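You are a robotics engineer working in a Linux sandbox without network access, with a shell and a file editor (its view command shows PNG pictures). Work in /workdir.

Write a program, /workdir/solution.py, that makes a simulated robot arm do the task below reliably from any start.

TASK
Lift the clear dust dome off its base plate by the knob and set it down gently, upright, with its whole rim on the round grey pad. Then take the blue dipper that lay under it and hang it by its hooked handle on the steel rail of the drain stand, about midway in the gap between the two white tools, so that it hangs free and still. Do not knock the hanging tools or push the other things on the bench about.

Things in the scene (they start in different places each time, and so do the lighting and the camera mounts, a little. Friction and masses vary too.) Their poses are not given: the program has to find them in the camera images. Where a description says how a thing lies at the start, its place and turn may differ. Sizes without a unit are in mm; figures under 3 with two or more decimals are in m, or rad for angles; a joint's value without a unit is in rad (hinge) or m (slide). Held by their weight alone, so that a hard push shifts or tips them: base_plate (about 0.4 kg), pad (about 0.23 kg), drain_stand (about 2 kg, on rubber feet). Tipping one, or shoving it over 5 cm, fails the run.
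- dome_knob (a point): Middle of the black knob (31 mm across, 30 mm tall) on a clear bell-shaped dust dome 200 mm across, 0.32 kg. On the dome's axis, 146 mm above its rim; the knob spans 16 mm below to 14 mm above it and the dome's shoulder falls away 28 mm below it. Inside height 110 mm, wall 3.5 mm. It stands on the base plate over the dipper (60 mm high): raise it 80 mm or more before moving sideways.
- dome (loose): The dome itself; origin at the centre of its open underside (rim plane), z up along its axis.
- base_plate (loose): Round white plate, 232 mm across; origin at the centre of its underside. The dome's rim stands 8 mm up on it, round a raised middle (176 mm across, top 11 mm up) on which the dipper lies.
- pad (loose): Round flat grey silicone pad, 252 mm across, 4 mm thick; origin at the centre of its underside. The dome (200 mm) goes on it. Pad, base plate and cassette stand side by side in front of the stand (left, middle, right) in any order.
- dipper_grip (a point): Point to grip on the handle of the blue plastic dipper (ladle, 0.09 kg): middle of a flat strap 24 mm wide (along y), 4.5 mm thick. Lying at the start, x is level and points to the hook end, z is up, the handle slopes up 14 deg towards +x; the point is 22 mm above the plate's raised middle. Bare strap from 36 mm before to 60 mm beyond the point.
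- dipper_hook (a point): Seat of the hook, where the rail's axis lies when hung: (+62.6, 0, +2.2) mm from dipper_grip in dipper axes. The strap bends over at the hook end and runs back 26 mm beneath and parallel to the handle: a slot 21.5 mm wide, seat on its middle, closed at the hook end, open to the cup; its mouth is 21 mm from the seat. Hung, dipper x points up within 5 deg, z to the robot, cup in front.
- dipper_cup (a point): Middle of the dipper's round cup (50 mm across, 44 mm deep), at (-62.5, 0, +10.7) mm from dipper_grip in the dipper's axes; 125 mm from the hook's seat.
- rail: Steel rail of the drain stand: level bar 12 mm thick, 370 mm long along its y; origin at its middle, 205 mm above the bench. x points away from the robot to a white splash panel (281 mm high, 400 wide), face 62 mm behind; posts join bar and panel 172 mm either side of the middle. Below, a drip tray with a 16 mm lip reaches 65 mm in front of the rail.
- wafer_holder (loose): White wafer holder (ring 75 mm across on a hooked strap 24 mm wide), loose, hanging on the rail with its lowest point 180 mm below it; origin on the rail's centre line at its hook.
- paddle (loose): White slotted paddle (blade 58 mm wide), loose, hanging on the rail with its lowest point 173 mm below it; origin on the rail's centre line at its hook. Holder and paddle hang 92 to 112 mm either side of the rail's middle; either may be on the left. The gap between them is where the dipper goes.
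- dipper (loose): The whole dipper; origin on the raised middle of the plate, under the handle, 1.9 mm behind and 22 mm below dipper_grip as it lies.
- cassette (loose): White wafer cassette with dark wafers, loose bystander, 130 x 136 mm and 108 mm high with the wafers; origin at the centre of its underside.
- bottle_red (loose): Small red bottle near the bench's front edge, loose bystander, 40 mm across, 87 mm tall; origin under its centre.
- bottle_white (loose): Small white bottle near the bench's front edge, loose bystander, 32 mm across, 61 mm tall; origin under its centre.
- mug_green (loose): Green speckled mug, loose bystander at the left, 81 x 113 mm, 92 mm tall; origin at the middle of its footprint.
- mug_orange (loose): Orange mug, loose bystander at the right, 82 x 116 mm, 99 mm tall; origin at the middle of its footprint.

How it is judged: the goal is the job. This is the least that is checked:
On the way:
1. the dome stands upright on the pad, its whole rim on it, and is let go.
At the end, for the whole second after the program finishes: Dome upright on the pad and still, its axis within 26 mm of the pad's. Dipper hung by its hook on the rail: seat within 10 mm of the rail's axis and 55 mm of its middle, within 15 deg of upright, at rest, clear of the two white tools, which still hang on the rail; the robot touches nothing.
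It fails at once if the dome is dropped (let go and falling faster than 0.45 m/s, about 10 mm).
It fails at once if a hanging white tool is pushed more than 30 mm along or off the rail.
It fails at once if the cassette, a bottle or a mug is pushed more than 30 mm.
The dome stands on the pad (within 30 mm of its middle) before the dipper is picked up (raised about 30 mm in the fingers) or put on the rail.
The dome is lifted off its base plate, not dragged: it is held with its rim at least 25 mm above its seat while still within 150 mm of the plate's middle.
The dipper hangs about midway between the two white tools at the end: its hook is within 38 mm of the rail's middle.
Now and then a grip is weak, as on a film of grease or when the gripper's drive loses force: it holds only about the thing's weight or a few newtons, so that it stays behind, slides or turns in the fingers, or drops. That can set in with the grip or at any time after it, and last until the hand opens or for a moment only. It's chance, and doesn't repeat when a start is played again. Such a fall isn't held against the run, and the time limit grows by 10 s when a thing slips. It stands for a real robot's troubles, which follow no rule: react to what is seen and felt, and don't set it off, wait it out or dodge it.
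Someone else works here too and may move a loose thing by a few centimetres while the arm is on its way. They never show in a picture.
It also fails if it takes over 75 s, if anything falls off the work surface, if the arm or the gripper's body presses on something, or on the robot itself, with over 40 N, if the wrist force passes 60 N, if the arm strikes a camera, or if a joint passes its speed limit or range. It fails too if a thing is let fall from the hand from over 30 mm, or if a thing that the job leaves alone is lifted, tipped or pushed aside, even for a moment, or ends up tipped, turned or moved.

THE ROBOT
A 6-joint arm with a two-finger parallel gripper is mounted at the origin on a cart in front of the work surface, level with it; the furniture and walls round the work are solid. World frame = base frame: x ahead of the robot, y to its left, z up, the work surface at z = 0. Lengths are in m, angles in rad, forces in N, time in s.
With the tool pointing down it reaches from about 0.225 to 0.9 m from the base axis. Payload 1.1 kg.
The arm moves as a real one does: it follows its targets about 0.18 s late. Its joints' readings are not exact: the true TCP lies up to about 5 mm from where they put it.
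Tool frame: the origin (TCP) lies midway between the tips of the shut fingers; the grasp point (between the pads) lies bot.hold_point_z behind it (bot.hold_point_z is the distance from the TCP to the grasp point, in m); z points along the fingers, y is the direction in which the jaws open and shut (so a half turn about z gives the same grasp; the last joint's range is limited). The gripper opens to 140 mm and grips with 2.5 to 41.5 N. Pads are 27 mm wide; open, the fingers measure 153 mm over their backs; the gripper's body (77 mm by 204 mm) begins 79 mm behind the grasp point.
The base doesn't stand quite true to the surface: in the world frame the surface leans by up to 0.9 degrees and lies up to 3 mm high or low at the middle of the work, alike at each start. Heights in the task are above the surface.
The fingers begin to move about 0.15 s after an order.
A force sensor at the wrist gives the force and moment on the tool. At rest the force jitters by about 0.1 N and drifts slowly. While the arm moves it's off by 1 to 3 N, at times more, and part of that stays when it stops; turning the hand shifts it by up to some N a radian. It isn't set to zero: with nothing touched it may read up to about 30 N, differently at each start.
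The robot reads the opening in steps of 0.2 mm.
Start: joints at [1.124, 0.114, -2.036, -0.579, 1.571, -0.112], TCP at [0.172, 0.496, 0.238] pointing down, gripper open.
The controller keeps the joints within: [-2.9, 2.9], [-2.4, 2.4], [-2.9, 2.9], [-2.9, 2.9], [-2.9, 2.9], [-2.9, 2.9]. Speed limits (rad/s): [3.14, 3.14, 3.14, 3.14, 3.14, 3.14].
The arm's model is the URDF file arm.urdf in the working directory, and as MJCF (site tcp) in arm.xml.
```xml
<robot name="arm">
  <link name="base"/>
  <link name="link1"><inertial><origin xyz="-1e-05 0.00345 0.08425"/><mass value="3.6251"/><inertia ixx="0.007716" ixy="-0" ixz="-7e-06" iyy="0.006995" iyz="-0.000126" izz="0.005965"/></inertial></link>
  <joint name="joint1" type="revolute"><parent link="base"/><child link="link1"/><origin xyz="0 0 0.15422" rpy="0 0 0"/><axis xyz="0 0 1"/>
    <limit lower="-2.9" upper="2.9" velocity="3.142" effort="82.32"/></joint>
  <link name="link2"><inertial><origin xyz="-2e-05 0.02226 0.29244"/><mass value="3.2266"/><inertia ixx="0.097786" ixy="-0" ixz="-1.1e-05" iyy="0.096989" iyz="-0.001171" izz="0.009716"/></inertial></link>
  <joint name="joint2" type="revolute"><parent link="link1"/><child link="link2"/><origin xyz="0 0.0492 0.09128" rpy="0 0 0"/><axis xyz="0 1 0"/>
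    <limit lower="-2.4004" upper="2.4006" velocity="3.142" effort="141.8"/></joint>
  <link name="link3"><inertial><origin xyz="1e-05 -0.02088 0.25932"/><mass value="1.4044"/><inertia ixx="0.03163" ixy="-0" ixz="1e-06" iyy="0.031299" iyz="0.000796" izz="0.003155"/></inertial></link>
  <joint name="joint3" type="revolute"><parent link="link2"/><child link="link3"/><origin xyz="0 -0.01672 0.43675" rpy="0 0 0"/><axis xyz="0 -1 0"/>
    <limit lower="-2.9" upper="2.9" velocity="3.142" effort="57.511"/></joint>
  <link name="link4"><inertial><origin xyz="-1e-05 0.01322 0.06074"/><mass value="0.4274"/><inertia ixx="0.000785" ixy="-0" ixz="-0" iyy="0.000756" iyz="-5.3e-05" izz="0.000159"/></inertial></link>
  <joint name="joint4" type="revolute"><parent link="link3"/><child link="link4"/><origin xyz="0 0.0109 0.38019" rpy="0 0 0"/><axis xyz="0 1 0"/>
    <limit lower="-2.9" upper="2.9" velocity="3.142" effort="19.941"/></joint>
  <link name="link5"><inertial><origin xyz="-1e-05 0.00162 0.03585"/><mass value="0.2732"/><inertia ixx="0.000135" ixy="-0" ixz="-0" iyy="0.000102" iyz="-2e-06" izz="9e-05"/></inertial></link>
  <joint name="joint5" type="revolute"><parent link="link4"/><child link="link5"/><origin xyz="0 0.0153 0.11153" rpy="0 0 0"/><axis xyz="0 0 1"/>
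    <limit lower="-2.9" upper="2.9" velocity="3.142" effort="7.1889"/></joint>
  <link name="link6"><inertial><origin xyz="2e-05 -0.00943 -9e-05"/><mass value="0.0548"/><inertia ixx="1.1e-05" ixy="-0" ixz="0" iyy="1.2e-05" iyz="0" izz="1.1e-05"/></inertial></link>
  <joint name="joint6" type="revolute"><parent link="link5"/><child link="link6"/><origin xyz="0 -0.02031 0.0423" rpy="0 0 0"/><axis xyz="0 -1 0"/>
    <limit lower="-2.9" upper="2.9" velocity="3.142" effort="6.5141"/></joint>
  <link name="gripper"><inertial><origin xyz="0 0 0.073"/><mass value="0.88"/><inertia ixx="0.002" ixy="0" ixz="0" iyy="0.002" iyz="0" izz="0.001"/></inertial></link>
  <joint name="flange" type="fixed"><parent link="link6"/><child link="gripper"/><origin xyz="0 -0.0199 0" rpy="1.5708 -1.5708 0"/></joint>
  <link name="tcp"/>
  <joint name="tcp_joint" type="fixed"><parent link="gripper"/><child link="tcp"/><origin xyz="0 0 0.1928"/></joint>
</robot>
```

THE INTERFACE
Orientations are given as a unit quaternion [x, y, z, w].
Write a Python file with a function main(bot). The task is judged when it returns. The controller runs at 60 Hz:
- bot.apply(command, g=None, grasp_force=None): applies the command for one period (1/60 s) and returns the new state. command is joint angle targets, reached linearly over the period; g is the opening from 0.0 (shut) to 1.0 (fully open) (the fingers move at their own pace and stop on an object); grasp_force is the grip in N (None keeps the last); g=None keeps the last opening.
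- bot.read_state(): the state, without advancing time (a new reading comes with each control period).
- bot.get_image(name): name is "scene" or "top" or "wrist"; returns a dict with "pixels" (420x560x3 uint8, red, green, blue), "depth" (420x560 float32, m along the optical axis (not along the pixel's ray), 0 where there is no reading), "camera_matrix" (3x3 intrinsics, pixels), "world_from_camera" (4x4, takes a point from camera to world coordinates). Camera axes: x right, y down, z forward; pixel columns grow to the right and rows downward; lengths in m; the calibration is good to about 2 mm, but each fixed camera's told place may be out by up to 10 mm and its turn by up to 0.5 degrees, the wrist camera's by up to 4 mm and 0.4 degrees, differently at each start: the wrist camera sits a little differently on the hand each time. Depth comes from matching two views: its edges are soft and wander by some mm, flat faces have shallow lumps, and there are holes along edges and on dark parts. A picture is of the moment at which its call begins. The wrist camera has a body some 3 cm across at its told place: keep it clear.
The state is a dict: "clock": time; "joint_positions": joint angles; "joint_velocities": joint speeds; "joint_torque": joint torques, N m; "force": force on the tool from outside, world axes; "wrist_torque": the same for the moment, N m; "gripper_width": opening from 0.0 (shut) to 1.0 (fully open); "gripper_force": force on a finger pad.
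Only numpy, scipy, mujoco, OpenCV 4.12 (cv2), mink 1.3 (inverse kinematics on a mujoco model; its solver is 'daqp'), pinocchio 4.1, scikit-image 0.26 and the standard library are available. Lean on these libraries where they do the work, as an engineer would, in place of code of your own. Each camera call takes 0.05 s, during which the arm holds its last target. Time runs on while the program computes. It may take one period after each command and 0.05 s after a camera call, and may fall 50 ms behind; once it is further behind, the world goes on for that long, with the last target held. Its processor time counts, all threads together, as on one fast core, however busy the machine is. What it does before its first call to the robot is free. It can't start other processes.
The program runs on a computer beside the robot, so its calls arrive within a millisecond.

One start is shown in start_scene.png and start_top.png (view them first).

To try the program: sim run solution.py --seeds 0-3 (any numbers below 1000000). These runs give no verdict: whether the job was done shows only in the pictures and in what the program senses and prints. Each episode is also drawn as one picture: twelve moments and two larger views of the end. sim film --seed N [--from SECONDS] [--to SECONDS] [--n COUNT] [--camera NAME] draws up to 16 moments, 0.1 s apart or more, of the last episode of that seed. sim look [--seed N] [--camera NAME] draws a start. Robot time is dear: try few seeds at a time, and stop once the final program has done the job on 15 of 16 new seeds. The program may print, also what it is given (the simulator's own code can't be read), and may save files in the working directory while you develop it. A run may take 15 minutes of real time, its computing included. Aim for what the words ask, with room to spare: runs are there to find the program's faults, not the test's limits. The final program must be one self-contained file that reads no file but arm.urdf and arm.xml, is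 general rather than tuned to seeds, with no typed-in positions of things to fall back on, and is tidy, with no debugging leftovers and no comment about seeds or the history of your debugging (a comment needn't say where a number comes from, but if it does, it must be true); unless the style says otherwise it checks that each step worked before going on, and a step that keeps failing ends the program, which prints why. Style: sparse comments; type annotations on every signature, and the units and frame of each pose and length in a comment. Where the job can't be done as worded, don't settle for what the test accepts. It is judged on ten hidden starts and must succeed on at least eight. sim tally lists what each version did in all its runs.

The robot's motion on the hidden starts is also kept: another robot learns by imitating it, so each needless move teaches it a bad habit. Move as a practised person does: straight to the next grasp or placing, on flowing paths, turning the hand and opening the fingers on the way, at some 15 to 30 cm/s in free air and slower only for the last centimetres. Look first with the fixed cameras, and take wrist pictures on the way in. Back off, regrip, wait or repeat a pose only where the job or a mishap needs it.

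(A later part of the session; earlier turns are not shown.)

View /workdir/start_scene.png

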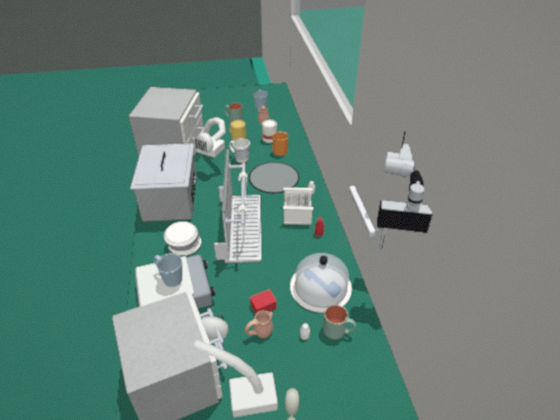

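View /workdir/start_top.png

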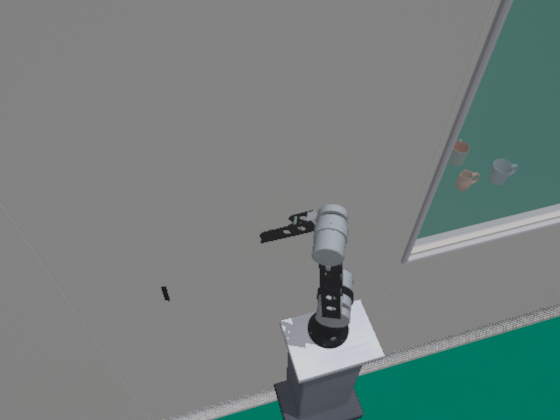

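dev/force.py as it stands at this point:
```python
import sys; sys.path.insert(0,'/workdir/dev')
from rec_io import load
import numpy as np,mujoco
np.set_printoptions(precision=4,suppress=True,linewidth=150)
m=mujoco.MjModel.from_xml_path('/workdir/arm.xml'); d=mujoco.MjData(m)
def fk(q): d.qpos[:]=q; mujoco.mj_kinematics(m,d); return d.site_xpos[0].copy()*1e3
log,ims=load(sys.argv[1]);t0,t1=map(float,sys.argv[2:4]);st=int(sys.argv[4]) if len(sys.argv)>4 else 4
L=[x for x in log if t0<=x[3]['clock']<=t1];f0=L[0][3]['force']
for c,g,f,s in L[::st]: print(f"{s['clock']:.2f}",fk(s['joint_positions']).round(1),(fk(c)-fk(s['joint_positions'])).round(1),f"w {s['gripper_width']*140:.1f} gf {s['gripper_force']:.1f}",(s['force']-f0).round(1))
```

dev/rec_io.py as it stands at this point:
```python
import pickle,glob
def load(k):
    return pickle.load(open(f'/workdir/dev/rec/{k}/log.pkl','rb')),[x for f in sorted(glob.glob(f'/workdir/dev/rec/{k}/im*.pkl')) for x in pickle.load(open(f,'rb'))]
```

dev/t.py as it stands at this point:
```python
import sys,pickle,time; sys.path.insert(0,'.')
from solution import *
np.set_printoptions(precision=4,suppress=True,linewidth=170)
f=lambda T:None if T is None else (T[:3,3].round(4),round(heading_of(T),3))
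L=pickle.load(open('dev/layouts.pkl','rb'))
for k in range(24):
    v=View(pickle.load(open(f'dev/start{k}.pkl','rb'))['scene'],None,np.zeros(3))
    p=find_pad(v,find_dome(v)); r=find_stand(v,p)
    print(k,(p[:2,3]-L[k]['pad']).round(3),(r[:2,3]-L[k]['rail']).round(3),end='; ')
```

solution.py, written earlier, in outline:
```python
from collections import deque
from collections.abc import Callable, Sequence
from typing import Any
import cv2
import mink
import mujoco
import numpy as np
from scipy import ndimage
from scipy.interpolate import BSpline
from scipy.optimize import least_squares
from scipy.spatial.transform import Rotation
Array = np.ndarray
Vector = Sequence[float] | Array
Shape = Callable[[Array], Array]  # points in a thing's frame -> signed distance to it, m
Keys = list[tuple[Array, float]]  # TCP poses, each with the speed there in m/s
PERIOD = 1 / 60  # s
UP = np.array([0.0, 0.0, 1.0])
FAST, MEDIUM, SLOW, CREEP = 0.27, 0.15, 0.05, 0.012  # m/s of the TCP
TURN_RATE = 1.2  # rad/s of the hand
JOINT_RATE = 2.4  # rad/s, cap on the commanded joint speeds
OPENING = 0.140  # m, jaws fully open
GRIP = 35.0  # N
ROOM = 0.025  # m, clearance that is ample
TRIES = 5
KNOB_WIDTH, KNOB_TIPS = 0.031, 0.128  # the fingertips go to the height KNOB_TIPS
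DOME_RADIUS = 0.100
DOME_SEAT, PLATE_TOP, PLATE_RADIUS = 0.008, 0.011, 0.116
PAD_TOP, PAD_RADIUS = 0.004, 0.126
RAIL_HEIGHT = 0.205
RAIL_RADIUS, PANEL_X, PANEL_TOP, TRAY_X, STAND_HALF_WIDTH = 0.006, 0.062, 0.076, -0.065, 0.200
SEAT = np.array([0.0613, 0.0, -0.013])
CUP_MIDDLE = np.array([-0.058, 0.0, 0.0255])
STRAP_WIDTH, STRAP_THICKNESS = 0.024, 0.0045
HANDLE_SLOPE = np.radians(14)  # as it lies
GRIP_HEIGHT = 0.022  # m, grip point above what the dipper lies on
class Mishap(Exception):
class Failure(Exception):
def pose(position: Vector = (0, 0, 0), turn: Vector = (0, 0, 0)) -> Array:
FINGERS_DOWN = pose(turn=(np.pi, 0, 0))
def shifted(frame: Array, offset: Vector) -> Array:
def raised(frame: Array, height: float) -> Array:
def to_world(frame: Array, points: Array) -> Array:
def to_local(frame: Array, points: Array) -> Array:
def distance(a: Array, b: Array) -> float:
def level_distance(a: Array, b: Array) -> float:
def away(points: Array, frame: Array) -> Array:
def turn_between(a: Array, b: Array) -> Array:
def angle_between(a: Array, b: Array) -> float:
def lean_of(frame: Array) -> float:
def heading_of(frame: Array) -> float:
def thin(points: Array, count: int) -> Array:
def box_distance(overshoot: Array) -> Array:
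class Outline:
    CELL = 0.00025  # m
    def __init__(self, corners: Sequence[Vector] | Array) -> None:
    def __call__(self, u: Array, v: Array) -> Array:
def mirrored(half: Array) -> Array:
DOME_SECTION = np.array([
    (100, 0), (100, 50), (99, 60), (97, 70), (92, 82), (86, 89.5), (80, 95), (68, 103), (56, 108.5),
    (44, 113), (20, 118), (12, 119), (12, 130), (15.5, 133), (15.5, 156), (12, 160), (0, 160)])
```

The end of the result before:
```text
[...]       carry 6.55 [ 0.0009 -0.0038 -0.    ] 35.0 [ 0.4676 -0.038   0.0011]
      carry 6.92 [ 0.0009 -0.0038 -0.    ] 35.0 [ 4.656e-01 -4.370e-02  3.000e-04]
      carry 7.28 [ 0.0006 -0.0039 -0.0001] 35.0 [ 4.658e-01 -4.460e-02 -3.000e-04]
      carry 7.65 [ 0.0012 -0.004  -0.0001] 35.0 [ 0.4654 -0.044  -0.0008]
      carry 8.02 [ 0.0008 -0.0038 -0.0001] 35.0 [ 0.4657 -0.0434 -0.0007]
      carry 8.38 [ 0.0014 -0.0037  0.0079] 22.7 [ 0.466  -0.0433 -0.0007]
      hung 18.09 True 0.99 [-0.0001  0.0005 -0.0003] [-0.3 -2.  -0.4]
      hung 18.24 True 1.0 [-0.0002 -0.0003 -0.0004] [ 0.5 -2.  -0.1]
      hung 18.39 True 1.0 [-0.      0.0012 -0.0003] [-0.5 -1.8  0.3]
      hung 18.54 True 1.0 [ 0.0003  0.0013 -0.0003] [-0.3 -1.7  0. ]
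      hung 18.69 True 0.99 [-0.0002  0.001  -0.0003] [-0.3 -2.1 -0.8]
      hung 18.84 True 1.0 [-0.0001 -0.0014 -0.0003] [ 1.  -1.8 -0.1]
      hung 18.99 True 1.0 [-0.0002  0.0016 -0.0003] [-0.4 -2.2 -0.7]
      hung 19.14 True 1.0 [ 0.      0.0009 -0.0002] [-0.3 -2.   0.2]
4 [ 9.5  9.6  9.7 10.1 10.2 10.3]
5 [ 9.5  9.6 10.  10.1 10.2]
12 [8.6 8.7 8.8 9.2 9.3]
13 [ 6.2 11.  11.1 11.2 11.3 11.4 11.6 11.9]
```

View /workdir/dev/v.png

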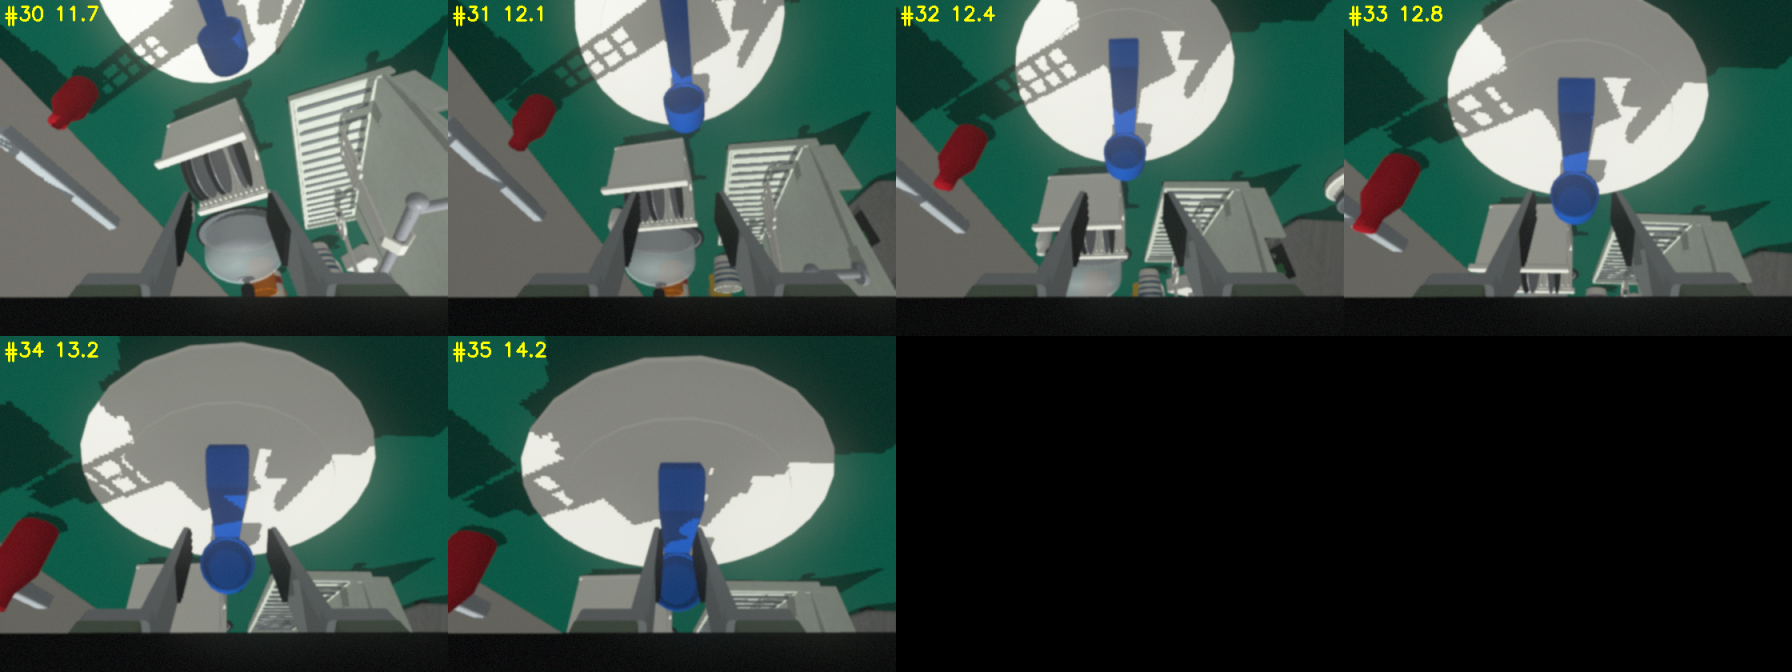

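```bash
cd /workdir; python dev/force.py 4 9.0 10.0 2; echo; python dev/force.py 4 17.5 18.3 2; echo; python dev/force.py 10 8.0 8.7 1;echo; python dev/force.py 14 13.85 14.4 1; echo;  python dev/force.py 13 10.6 11.7 3; python - <<'E'
import sys; sys.path.insert(0,'/workdir/dev')
from rec_io import load
import numpy as np,cv2
t=[]
for k,ts in ((13,(9.23,9.6,9.97,10.33)),(10,(6.92,7.28,7.65,8.85)),(13,(10.7,11.07,11.65,7.4))):
    log,ims=load(k)
    for x in ts:
        n,s,im=min(ims,key=lambda i:abs(i[1]['clock']-x)); t.append(cv2.resize(im['pixels'][...,::-1],(448,336)))
cv2.imwrite('/workdir/dev/v.png',np.vstack([np.hstack(t[i:i+4]) for i in range(0,12,4)]))
E
```

View /workdir/dev/v.png

```text
9.01 [413.8  95.3 138.5] [ 0.2  0.1 -7.2] w 29.8 gf 35.0 [0. 0. 0.]
9.04 [414.   95.4 137.1] [ 0.   0.1 -6.6] w 29.8 gf 35.0 [-0.5  0.2  0.8]
9.07 [414.1  95.4 135.7] [-0.1  0.  -6.1] w 29.8 gf 35.0 [-0.1  0.2  1. ]
9.11 [414.2  95.4 134.4] [-0.2  0.  -5.9] w 29.8 gf 35.0 [ 0.1 -0.2  1.1]
9.19 [414.2  95.4 131.6] [-0.2 -0.  -4. ] w 29.8 gf 35.0 [-0.6  0.5  0.4]
9.22 [414.2  95.4 130.7] [-0.2 -0.2 -3.7] w 29.8 gf 35.0 [ 0.5 -0.1  0.4]
9.26 [414.1  95.4 129.9] [-0.1 -0.5 -3.4] w 29.8 gf 35.0 [ 0.3 -0.1  0.4]
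9.29 [414.1  95.4 129.2] [-0.1 -0.8 -3.3] w 29.8 gf 35.0 [0.3 0.2 0.3]
9.32 [414.1  95.5 128.5] [-0.1 -1.  -3.2] w 29.8 gf 35.0 [-0.   0.1  0.8]
9.36 [414.1  95.6 127.9] [-0.1 -1.1 -3.1] w 29.8 gf 35.0 [0.2 0.4 0.8]
9.39 [414.   95.6 127.4] [-0.  -1.1 -3. ] w 29.8 gf 35.0 [0.1 0.5 0.5]
9.43 [414.   95.5 126.8] [ 0.  -1.  -2.9] w 29.8 gf 35.0 [-0.   0.7  0.5]
9.46 [414.2  95.4 126.4] [-0.2 -0.9 -3. ] w 29.8 gf 35.0 [0.7 0.2 2.6]
9.54 [414.9  95.5 126.3] [-0.9 -1.  -3.8] w 29.8 gf 35.0 [-17.8  -0.6  28.5]
9.57 [415.   95.5 126.3] [-0.1 -0.   0. ] w 29.8 gf 35.0 [-19.8  -1.   31.5]
9.61 [415.1  95.5 126.3] [-0.2 -0.  -0. ] w 29.8 gf 35.0 [-20.5  -1.3  32. ]
9.64 [415.1  95.5 126.4] [-0.2 -0.  -0. ] w 29.8 gf 35.0 [-17.9  -0.9  28. ]
9.68 [415.1  95.5 126.5] [-0.2 -0.  -0.1] w 29.8 gf 35.0 [-12.8  -0.5  19.9]
9.71 [415.1  95.5 126.5] [-0.2 -0.  -0.2] w 29.8 gf 35.0 [-9.9 -0.4 15.2]
9.74 [415.2  95.5 126.5] [-0.3  0.  -0.2] w 32.3 gf 0.0 [ 0.7 -0.7  3.2]
9.78 [415.2  95.5 126.5] [-0.3  0.  -0.2] w 37.1 gf 0.0 [ 0.4 -0.4  3.5]
9.81 [415.2  95.5 126.5] [-0.3  0.  -0.2] w 43.2 gf 0.0 [ 0.3 -0.2  3.4]
9.84 [415.2  95.5 126.5] [-0.3  0.  -0.2] w 50.1 gf 0.0 [-0.   0.1  3.5]
9.88 [415.1  95.5 126.4] [-0.2  0.  -0.1] w 56.9 gf 0.0 [-0.4  0.1  3.4]
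9.91 [415.   95.5 126.4] [-0.1  0.  -0.1] w 63.3 gf 0.0 [-0.3  0.1  3.4]
9.99 [415.   95.5 126.4] [-0.1  0.  -0. ] w 69.0 gf 0.0 [-0.1  0.2  3.5]

17.52 [512.5 -44.2 235.6] [ 9.2 29.2 -2.2] w 23.7 gf 35.0 [0. 0. 0.]
17.56 [514.7 -37.9 235.6] [ 9.5 28.8 -2.1] w 23.7 gf 35.0 [1.  1.  0.6]
17.59 [516.4 -32.4 235.3] [10.3 28.4 -1.9] w 23.7 gf 35.0 [ 1.1 -1.6 -0.9]
17.62 [518.5 -26.8 235.3] [10.9 27.6 -2. ] w 23.7 gf 35.0 [ 0.7 -3.7 -0.6]
17.66 [520.8 -21.3 235.5] [11.4 26.5 -2.3] w 23.7 gf 35.0 [ 2.7 -3.3 -0.8]
17.69 [523.2 -15.9 235.6] [11.7 25.5 -2.7] w 23.7 gf 35.0 [ 1.9 -1.   0. ]
17.73 [525.7 -10.7 235.7] [11.9 25.2 -2.9] w 23.7 gf 35.0 [ 3.  -0.7 -0.3]
17.76 [528.2  -5.6 235.6] [12.  25.6 -3.2] w 23.7 gf 35.0 [ 3.1 -2.1 -0.1]
17.79 [530.8  -0.7 235.5] [11.9 26.9 -3.5] w 23.9 gf 11.9 [ 1.7 -1.7  0.7]
17.82 [533.5   4.2 235.4] [13.1 31.3 -4.2] w 23.9 gf 8.2 [ 0.1 -4.5  0.5]
17.91 [540.2  17.6 234.7] [10.2 27.2 -4.4] w 23.7 gf 35.0 [ 0.3  0.7 -1.8]
17.94 [542.4  22.8 234. ] [10.8 28.4 -4.3] w 23.7 gf 35.0 [ 1.5 -1.6 -1.4]
17.98 [544.5  27.9 233.4] [11.5 30.1 -4.2] w 23.7 gf 35.0 [ 1.1 -2.5 -2. ]
18.01 [546.8  33.2 233. ] [12.2 31.5 -4.4] w 23.7 gf 35.0 [ 1.3 -2.6 -0.1]
18.04 [549.2  38.9 232.4] [12.9 32.6 -4.6] w 23.7 gf 35.0 [ 0.3 -3.   1. ]
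18.07 [551.3  44.9 231.2] [13.8 33.  -4.6] w 23.7 gf 35.0 [ 1.4 -3.8 -0.9]
18.11 [553.5  51.2 230.1] [14.5 32.7 -5.1] w 23.7 gf 35.0 [ 2.3 -2.8 -1.2]
18.14 [556.1  57.6 229.2] [14.8 31.6 -6.4] w 23.7 gf 35.0 [ 0.6 -2.  -0.8]
18.18 [559.1  64.  228.7] [14.8 30.  -8.6] w 23.7 gf 35.0 [ 1.8 -3.7 -1.1]
18.26 [567.1  79.3 226.9] [ 12.6  21.8 -14.2] w 23.7 gf 35.0 [ 0.5 -3.2 -3.7]
18.29 [570.   84.8 225. ] [ 12.6  18.5 -16.7] w 23.7 gf 35.0 [-0.1 -2.6 -4.3]

8.00 [465.1 -49.1 174.6] [ -0.9   1.6 -20.3] w 29.8 gf 35.0 [0. 0. 0.]
8.02 [465.1 -49.  172.6] [ -0.8   1.6 -20.9] w 29.8 gf 35.0 [ 0.2  0.1 -0.7]
8.08 [464.9 -48.9 165. ] [ -0.6   1.4 -15.7] w 29.8 gf 35.0 [0.8 2.1 0.6]
8.10 [464.9 -48.9 163.3] [ -0.6   1.5 -15.2] w 29.8 gf 35.0 [0.3 2.4 1. ]
8.12 [464.8 -48.8 161.7] [ -0.4   1.6 -14.7] w 29.8 gf 35.0 [0.2 2.7 0.3]
8.13 [464.7 -48.8 160.2] [ -0.3   1.8 -14.2] w 29.8 gf 35.0 [0.  2.6 0.5]
8.15 [464.7 -48.8 158.8] [ -0.1   2.  -13.8] w 29.8 gf 35.0 [0.4 3.3 0.3]
8.17 [464.8 -48.8 157.5] [  0.    2.3 -13.5] w 29.8 gf 35.0 [0.3 2.3 0.8]
8.18 [464.8 -48.7 156.2] [  0.1   2.6 -13.2] w 29.8 gf 35.0 [-0.4  1.8  1.6]
8.20 [464.9 -48.7 155. ] [  0.1   2.8 -12.8] w 29.8 gf 35.0 [-0.5  2.2  1. ]
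8.22 [465.  -48.5 153.8] [  0.2   2.9 -12.5] w 29.8 gf 35.0 [-1.2  1.4  0.8]
8.23 [465.1 -48.4 152.6] [  0.1   2.8 -12.1] w 29.8 gf 35.0 [-0.5  1.9  1. ]
8.25 [465.1 -48.2 151.5] [  0.1   2.7 -11.7] w 29.8 gf 35.0 [-0.6  1.5  1.3]
8.27 [465.2 -48.  150.3] [  0.    2.6 -11.3] w 29.8 gf 35.0 [0.3 1.8 0.6]
8.28 [465.3 -47.8 149.2] [ -0.    2.4 -10.9] w 29.8 gf 35.0 [0.2 1.3 1.2]
8.30 [465.4 -47.6 148.1] [ -0.1   2.1 -10.4] w 29.8 gf 28.0 [0.5 1.4 1.7]
8.32 [465.4 -47.3 147. ] [ -0.2   1.9 -10. ] w 30.0 gf 25.1 [0.5 1.7 2.2]
8.33 [465.5 -47.1 145.9] [-0.3  1.6 -9.6] w 30.0 gf 23.8 [0.1 1.8 1.6]
8.35 [465.6 -46.9 144.9] [-0.3  1.4 -9.2] w 30.0 gf 23.2 [0.2 1.3 1.6]
8.37 [465.6 -46.7 144. ] [-0.4  1.2 -8.8] w 30.0 gf 22.9 [-0.   1.7  1.2]
8.38 [465.7 -46.5 143. ] [-0.4  1.  -8.9] w 30.0 gf 22.7 [0.6 2.1 1.1]
8.45 [466.4 -46.7 140.3] [-1.2  1.2 -7.2] w 30.0 gf 22.6 [-0.1 -1.2  5.5]
8.47 [466.7 -46.7 139.8] [-1.5  1.2 -7. ] w 30.0 gf 22.6 [ 0.4 -0.5  6.2]
8.48 [466.9 -46.7 139.3] [-0.2  0.   0.5] w 30.0 gf 22.6 [ 0.6 -1.2  6.4]
8.50 [467.  -46.7 138.8] [-0.4  0.   1. ] w 30.0 gf 22.6 [ 0.9 -1.3  5.8]
8.52 [467.1 -46.7 138.3] [-0.4  0.   1.5] w 30.0 gf 22.5 [ 1.  -1.4  5.5]
8.53 [467.  -46.6 137.8] [-0.3 -0.   2. ] w 30.0 gf 22.6 [ 0.4 -0.8  4.5]
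8.55 [466.8 -46.6 137.5] [-0.2 -0.1  2.4] w 30.0 gf 22.6 [ 0.5 -1.1  4.1]
8.57 [466.8 -46.6 137.4] [-0.1 -0.1  2.4] w 30.0 gf 22.6 [ 0.5 -0.9  4. ]
8.58 [466.8 -46.5 137.5] [-0.1 -0.1  2.4] w 30.0 gf 22.6 [0.7 0.2 3.5]
8.60 [466.7 -46.5 137.5] [-0.1 -0.2  2.3] w 30.0 gf 22.6 [0.9 0.3 2.9]
8.62 [466.6 -46.4 137.6] [ 0.1 -0.2  2.3] w 30.0 gf 22.6 [0.7 0.8 2.8]
8.63 [466.4 -46.3 137.7] [ 0.2 -0.3  2.2] w 30.0 gf 22.6 [0.5 1.2 2.4]
8.65 [466.3 -46.3 137.8] [ 0.4 -0.4  2. ] w 31.0 gf 0.3 [0.2 1.  3. ]
8.67 [466.3 -46.3 138. ] [ 0.4 -0.4  1.8] w 32.5 gf 0.0 [0.4 1.2 3.7]
8.68 [466.2 -46.2 138.2] [ 0.4 -0.4  1.6] w 34.8 gf 0.0 [0.1 1.3 3.1]
8.70 [466.2 -46.2 138.4] [ 0.5 -0.4  1.4] w 37.6 gf 0.0 [0.1 1.3 3.4]

13.85 [531.8 241.2  26.6] [-0.2 -0.1 -0.4] w 23.7 gf 35.1 [0. 0. 0.]
13.87 [531.8 241.2  26.6] [-0.2 -0.1 -0.4] w 23.4 gf 35.0 [-0.3  1.   0.6]
13.88 [531.8 241.2  26.6] [-0.2 -0.1 -0.3] w 23.4 gf 35.0 [-0.4  1.2  0.8]
13.90 [531.8 241.2  26.6] [-0.2 -0.1 -0.3] w 23.4 gf 35.0 [-0.3  1.3  0.9]
13.92 [531.8 241.2  26.6] [-0.2 -0.1 -0.2] w 23.4 gf 35.0 [-0.3  1.2  0.8]
13.93 [531.8 241.2  26.6] [-0.2 -0.1 -0.1] w 23.4 gf 35.0 [-0.5  1.3  1. ]
13.95 [531.8 241.2  26.6] [-0.2 -0.1  0.2] w 23.4 gf 35.0 [-0.5  1.3  1. ]
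13.97 [531.8 241.2  26.6] [-0.2 -0.1  0.5] w 23.4 gf 35.0 [-0.4  1.3  1.1]
13.98 [531.8 241.2  26.6] [-0.2 -0.1  0.9] w 23.4 gf 35.0 [-0.4  1.4  1.1]
14.00 [531.8 241.2  26.6] [-0.2 -0.1  1.5] w 23.4 gf 35.0 [-0.4  1.2  1.1]
14.02 [531.8 241.2  26.6] [-0.2 -0.1  2.2] w 23.4 gf 35.0 [-0.5  1.3  1. ]
14.03 [531.8 241.2  26.6] [-0.2 -0.1  3. ] w 23.4 gf 35.0 [-0.4  1.6  0.8]
14.05 [531.8 241.2  26.6] [-0.2 -0.1  4. ] w 23.7 gf 19.6 [-0.4  1.3  1.1]
14.07 [531.8 241.2  26.6] [-0.2 -0.1  5.1] w 23.9 gf 11.0 [-0.3  1.4  0.9]
14.08 [531.7 241.2  26.6] [-0.2 -0.1  6.3] w 23.9 gf 6.2 [-0.2  1.5  0.3]
14.10 [531.7 241.1  26.7] [-0.2 -0.1  7.6] w 23.9 gf 3.9 [-0.   1.6 -0.3]
14.12 [531.6 241.1  26.9] [-0.   0.   8.8] w 24.1 gf 3.0 [ 0.   1.6 -0.4]
14.13 [531.4 241.   27.1] [ 0.1  0.1 10. ] w 24.1 gf 2.7 [ 0.2  1.5 -0.7]
14.15 [531.3 240.9  27.5] [ 0.2  0.2 11.2] w 24.1 gf 2.6 [ 0.4  1.1 -0.3]
14.17 [531.2 240.8  28.1] [ 0.3  0.2 13.8] w 24.1 gf 2.5 [ 0.2  0.6 -0.5]
14.23 [530.8 240.6  31.6] [ 0.7  0.5 13.6] w 23.9 gf 2.4 [ 0.6  2.3 -0.6]
14.25 [530.8 240.6  32.9] [ 0.7  0.5 14.1] w 23.9 gf 2.4 [0.8 1.9 0. ]
14.27 [530.7 240.6  34.1] [ 0.6  0.6 14.6] w 23.9 gf 2.4 [0.7 2.1 0.6]
14.28 [530.7 240.6  35.3] [ 0.4  0.7 15.2] w 23.9 gf 2.4 [ 0.8  2.1 -0.4]
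14.30 [530.7 240.5  36.6] [ 0.2  0.8 15.7] w 23.7 gf 2.4 [ 0.6  1.1 -1.1]
14.32 [530.7 240.5  37.9] [-0.   0.9 16.3] w 23.4 gf 2.3 [-0.1  1.5 -1.3]
14.33 [530.6 240.5  39.3] [-0.3  1.1 16.8] w 22.5 gf 1.9 [ 0.1  1.4 -1. ]
14.35 [530.6 240.4  40.8] [-0.5  1.2 17.3] w 16.6 gf 0.9 [-0.6  0.9  1.1]
14.37 [530.6 240.5  42.3] [-0.7  1.3 17.7] w 11.8 gf 0.0 [0.6 1.6 0.1]

10.60 [408.  327.  142.3] [-0.1  0.  -7.3] w 29.8 gf 35.0 [0. 0. 0.]
10.65 [408.1 327.1 140.1] [-0.2 -0.  -6.5] w 29.8 gf 35.0 [-0.5  0.6  0.3]
10.70 [408.1 327.1 138.1] [-0.2 -0.1 -6.1] w 29.8 gf 35.0 [0.1 1.2 0.6]
10.80 [408.1 327.1 134.6] [-0.3 -0.3 -4. ] w 29.8 gf 35.0 [-0.1  1.1 -0.5]
10.85 [408.  327.  133.3] [-1.2 -1.5 -3.5] w 29.8 gf 35.0 [ 0.3  1.  -0.2]
10.90 [407.9 327.  132.2] [-2.7 -3.8 -3.2] w 29.8 gf 35.0 [ 0.3  1.1 -0.1]
10.95 [407.4 326.7 131.4] [-4.3 -6.6 -3. ] w 29.8 gf 35.0 [0.8 2.5 3.2]
11.00 [407.4 326.7 131.4] [ -6.7 -10.   -3.6] w 29.8 gf 35.0 [1.3 3.8 4.8]
11.05 [407.  326.1 131.8] [ -8.9 -13.1  -4.6] w 29.8 gf 35.0 [1.9 7.  8.1]
11.15 [403.9 321.4 131.8] [ -9.5 -13.8  -5.5] w 29.8 gf 35.0 [2.5 5.8 7.7]
11.20 [401.3 317.4 130.6] [ -8.5 -12.3  -4.9] w 29.8 gf 35.0 [3.2 3.  4.1]
11.25 [398.4 313.9 129. ] [ -6.4 -10.4  -4. ] w 29.8 gf 35.0 [2.1 4.9 7.5]
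11.30 [396.8 311.4 128.7] [0.9 1.6 0.1] w 29.8 gf 35.0 [2.  6.8 9.5]
11.35 [396.  309.7 128.6] [1.8 3.3 0.3] w 29.8 gf 35.0 [1.8 4.5 8.7]
11.40 [396.1 309.8 128.5] [1.7 3.3 0.3] w 29.8 gf 35.0 [1.3 3.6 5.8]
11.45 [396.3 310.1 128.2] [1.5 2.9 0.6] w 30.7 gf 0.9 [1.1 3.  3.7]
11.50 [396.2 310.  127.5] [1.5 3.1 1.3] w 37.3 gf 0.0 [-0.4  1.   3.1]
11.55 [396.3 310.3 127.2] [1.4 2.8 1.7] w 46.7 gf 0.0 [-0.3  0.6  3.5]
11.60 [396.6 310.7 127.3] [1.1 2.3 1.5] w 57.1 gf 0.0 [-0.2  0.8  3.5]
11.65 [397.  311.2 127.6] [0.7 1.9 1.3] w 65.3 gf 0.0 [-0.3  0.5  2.9]
```

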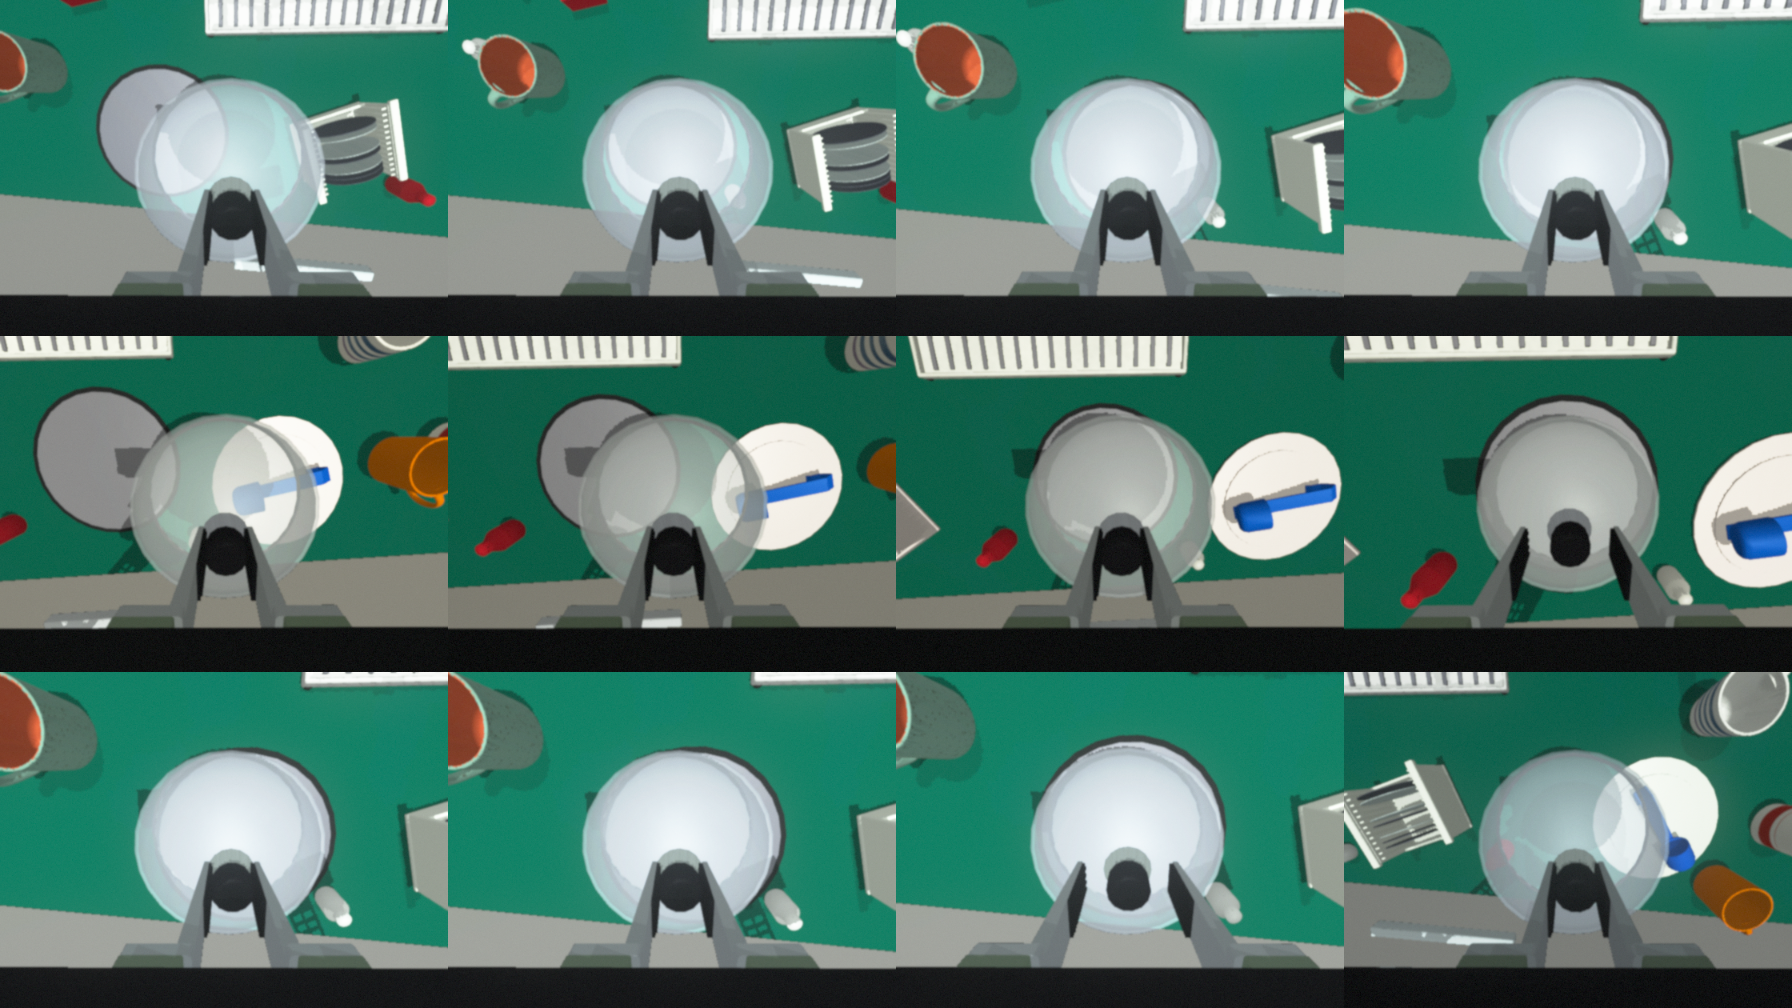

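```bash
cd /workdir; cat > dev/drop.py <<'E'
import sys; sys.path.insert(0,'.')
from solution import *
import collections
def seg(a,b):
    a,b=np.array(a)/1e3,np.array(b)/1e3;d=b-a;c=(a+b)/2
    return f'<geom type="box" size="{np.linalg.norm(d)/2} .012 .00225" pos="{c[0]} 0 {c[1]}" euler="0 {-np.arctan2(d[1],d[0])} 0" mass="{np.linalg.norm(d)*.21}"/>'
pts=[(-78,0),(60,0),(73,-13),(60,-26),(47,-26),(40.7,-31)]
xml=f'''<mujoco><compiler angle="radian"/><option timestep=".002" cone="elliptic"/><default><geom friction=".6 .005 .0002" condim="4" solref=".006 1"/></default><worldbody><geom type="plane" size="1 1 1"/><body><freejoint/>
{''.join(seg(a,b) for a,b in zip(pts,pts[1:]))}<geom type="cylinder" size=".0245 .019" pos="-.055 0 .0255" euler="0 1.5708 0" mass=".038"/><geom type="cylinder" size=".021 .003" pos="-.077 0 .0255" euler="0 1.5708 0" mass=".01"/></body></worldbody></mujoco>'''
m=mujoco.MjModel.from_xml_string(xml);d=mujoco.MjData(m);print(m.body_ipos[1],m.body_mass[1])
M=np.vstack([[(s/1e3,y,n/1e3) for s,n in STRAP_SECTION for y in(-.012,.012)],revolved(CUP_SECTION,16)[:,[2,0,1]]+[0,0,.0255]])
def sim(R,h,v=0,w=0):
    mujoco.mj_resetData(m,d);d.qpos[2]=h-(M@R.T)[:,2].min();d.qpos[3:]=Rotation.from_matrix(R).as_quat(scalar_first=True);d.qvel[:3]=v;d.qvel[3:]=w
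    mujoco.mj_step(m,d,1500);u=d.xmat[1].reshape(3,3)[2];return u.copy(),d.xpos[1].copy()
def cls(u): return 'normal' if u[2]>.9 else 'stand' if u[0]>.9 else 'back' if u[2]<-.75 else 'side'
rng=np.random.default_rng(0)
for h in(.03,.08,.18):
    C=collections.Counter();ex={}
    for i in range(100):
        R=Rotation.from_euler('xy',[rng.normal(0,.15),-rng.uniform(.25,1.9)]).as_matrix();u,p=sim(R,h,np.r_[rng.normal(0,.13,2),0],rng.normal(0,1,3)*[.5,3,.5]);C[cls(u)]+=1;ex[tuple(np.round([u[0],abs(u[1]),u[2]],1))]=p[2].round(3)
    print(h,dict(C),len(ex)); 
print({tuple(map(float,k)):float(v) for k,v in ex.items()})
for e in(14,30,45,60,75):
    print(e,[(r,cls(sim(Rotation.from_euler('xy',np.radians([r,-e])).as_matrix(),.002)[0])) for r in(0,10,20,30,40,50,60,90,120,150,170)])
E
python dev/drop.py
```

```bash
cd /workdir; cat > dev/t.py <<'E'
import sys; sys.path[:0]=['.','dev']
from solution import *
from rec_io import load
K=Kinematics();t=[]
for k,ts in ((13,(9.23,9.6,9.97,10.33)),(10,(6.92,7.28,7.65,8.85)),(14,(6.9,7.3,7.7,8.1))):
    log,ims=load(k)
    for x in ts:
        n,s,im=min(ims,key=lambda i:abs(i[1]['clock']-x)); r,g,b=cv2.split(cv2.GaussianBlur(im['pixels'].astype(np.float32),(0,0),1.2)); G=(g-r)/(r+g+b+30)
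        t.append(cv2.resize(cv2.applyColorMap((np.clip((G+.01)/.06,0,1)*255).astype(np.uint8),cv2.COLORMAP_TURBO),(448,336)))
cv2.imwrite('/workdir/dev/v.png',np.vstack([np.hstack(t[i:i+4]) for i in range(0,12,4)]))
log,ims=load(10)
for n,s,im in ims[-9:]:
    v=View(im,K.forward(s['joint_positions']) if n=='wrist' else None,np.zeros(3));print(n,round(s['clock'],2),v.blue.sum(),len(dipper_points(v)),find_dipper(v) is not None)
E
python dev/t.py
```

View /workdir/dev/v.png

```text
[-0.02678632  0.          0.01127126] 0.08912063802183531
0.03 {'normal': 88, 'side': 8, 'back': 2, 'stand': 2} 4
0.08 {'side': 25, 'normal': 72, 'back': 1, 'stand': 2} 4
0.18 {'side': 26, 'normal': 66, 'back': 8} 3
{(-0.0, 1.0, 0.2): 0.019, (0.2, 0.0, 1.0): 0.021, (-0.4, 0.0, -0.9): 0.029}
14 [(0, 'normal'), (10, 'normal'), (20, 'normal'), (30, 'side'), (40, 'side'), (50, 'side'), (60, 'side'), (90, 'side'), (120, 'side'), (150, 'side'), (170, 'back')]
30 [(0, 'normal'), (10, 'normal'), (20, 'normal'), (30, 'side'), (40, 'side'), (50, 'side'), (60, 'side'), (90, 'side'), (120, 'side'), (150, 'side'), (170, 'back')]
45 [(0, 'normal'), (10, 'normal'), (20, 'normal'), (30, 'normal'), (40, 'side'), (50, 'side'), (60, 'side'), (90, 'side'), (120, 'side'), (150, 'side'), (170, 'back')]
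60 [(0, 'normal'), (10, 'normal'), (20, 'normal'), (30, 'normal'), (40, 'side'), (50, 'side'), (60, 'side'), (90, 'side'), (120, 'side'), (150, 'side'), (170, 'normal')]
75 [(0, 'normal'), (10, 'normal'), (20, 'normal'), (30, 'normal'), (40, 'normal'), (50, 'normal'), (60, 'normal'), (90, 'normal'), (120, 'normal'), (150, 'normal'), (170, 'normal')]
```

```text
wrist 6.18 0 0 False
wrist 6.55 0 0 False
wrist 6.92 354 353 False
wrist 7.28 1484 1472 False
wrist 7.65 3054 3042 True
wrist 8.02 3078 3074 False
wrist 8.38 3270 3266 False
wrist 8.85 3292 3290 False
scene 8.85 0 0 False
```

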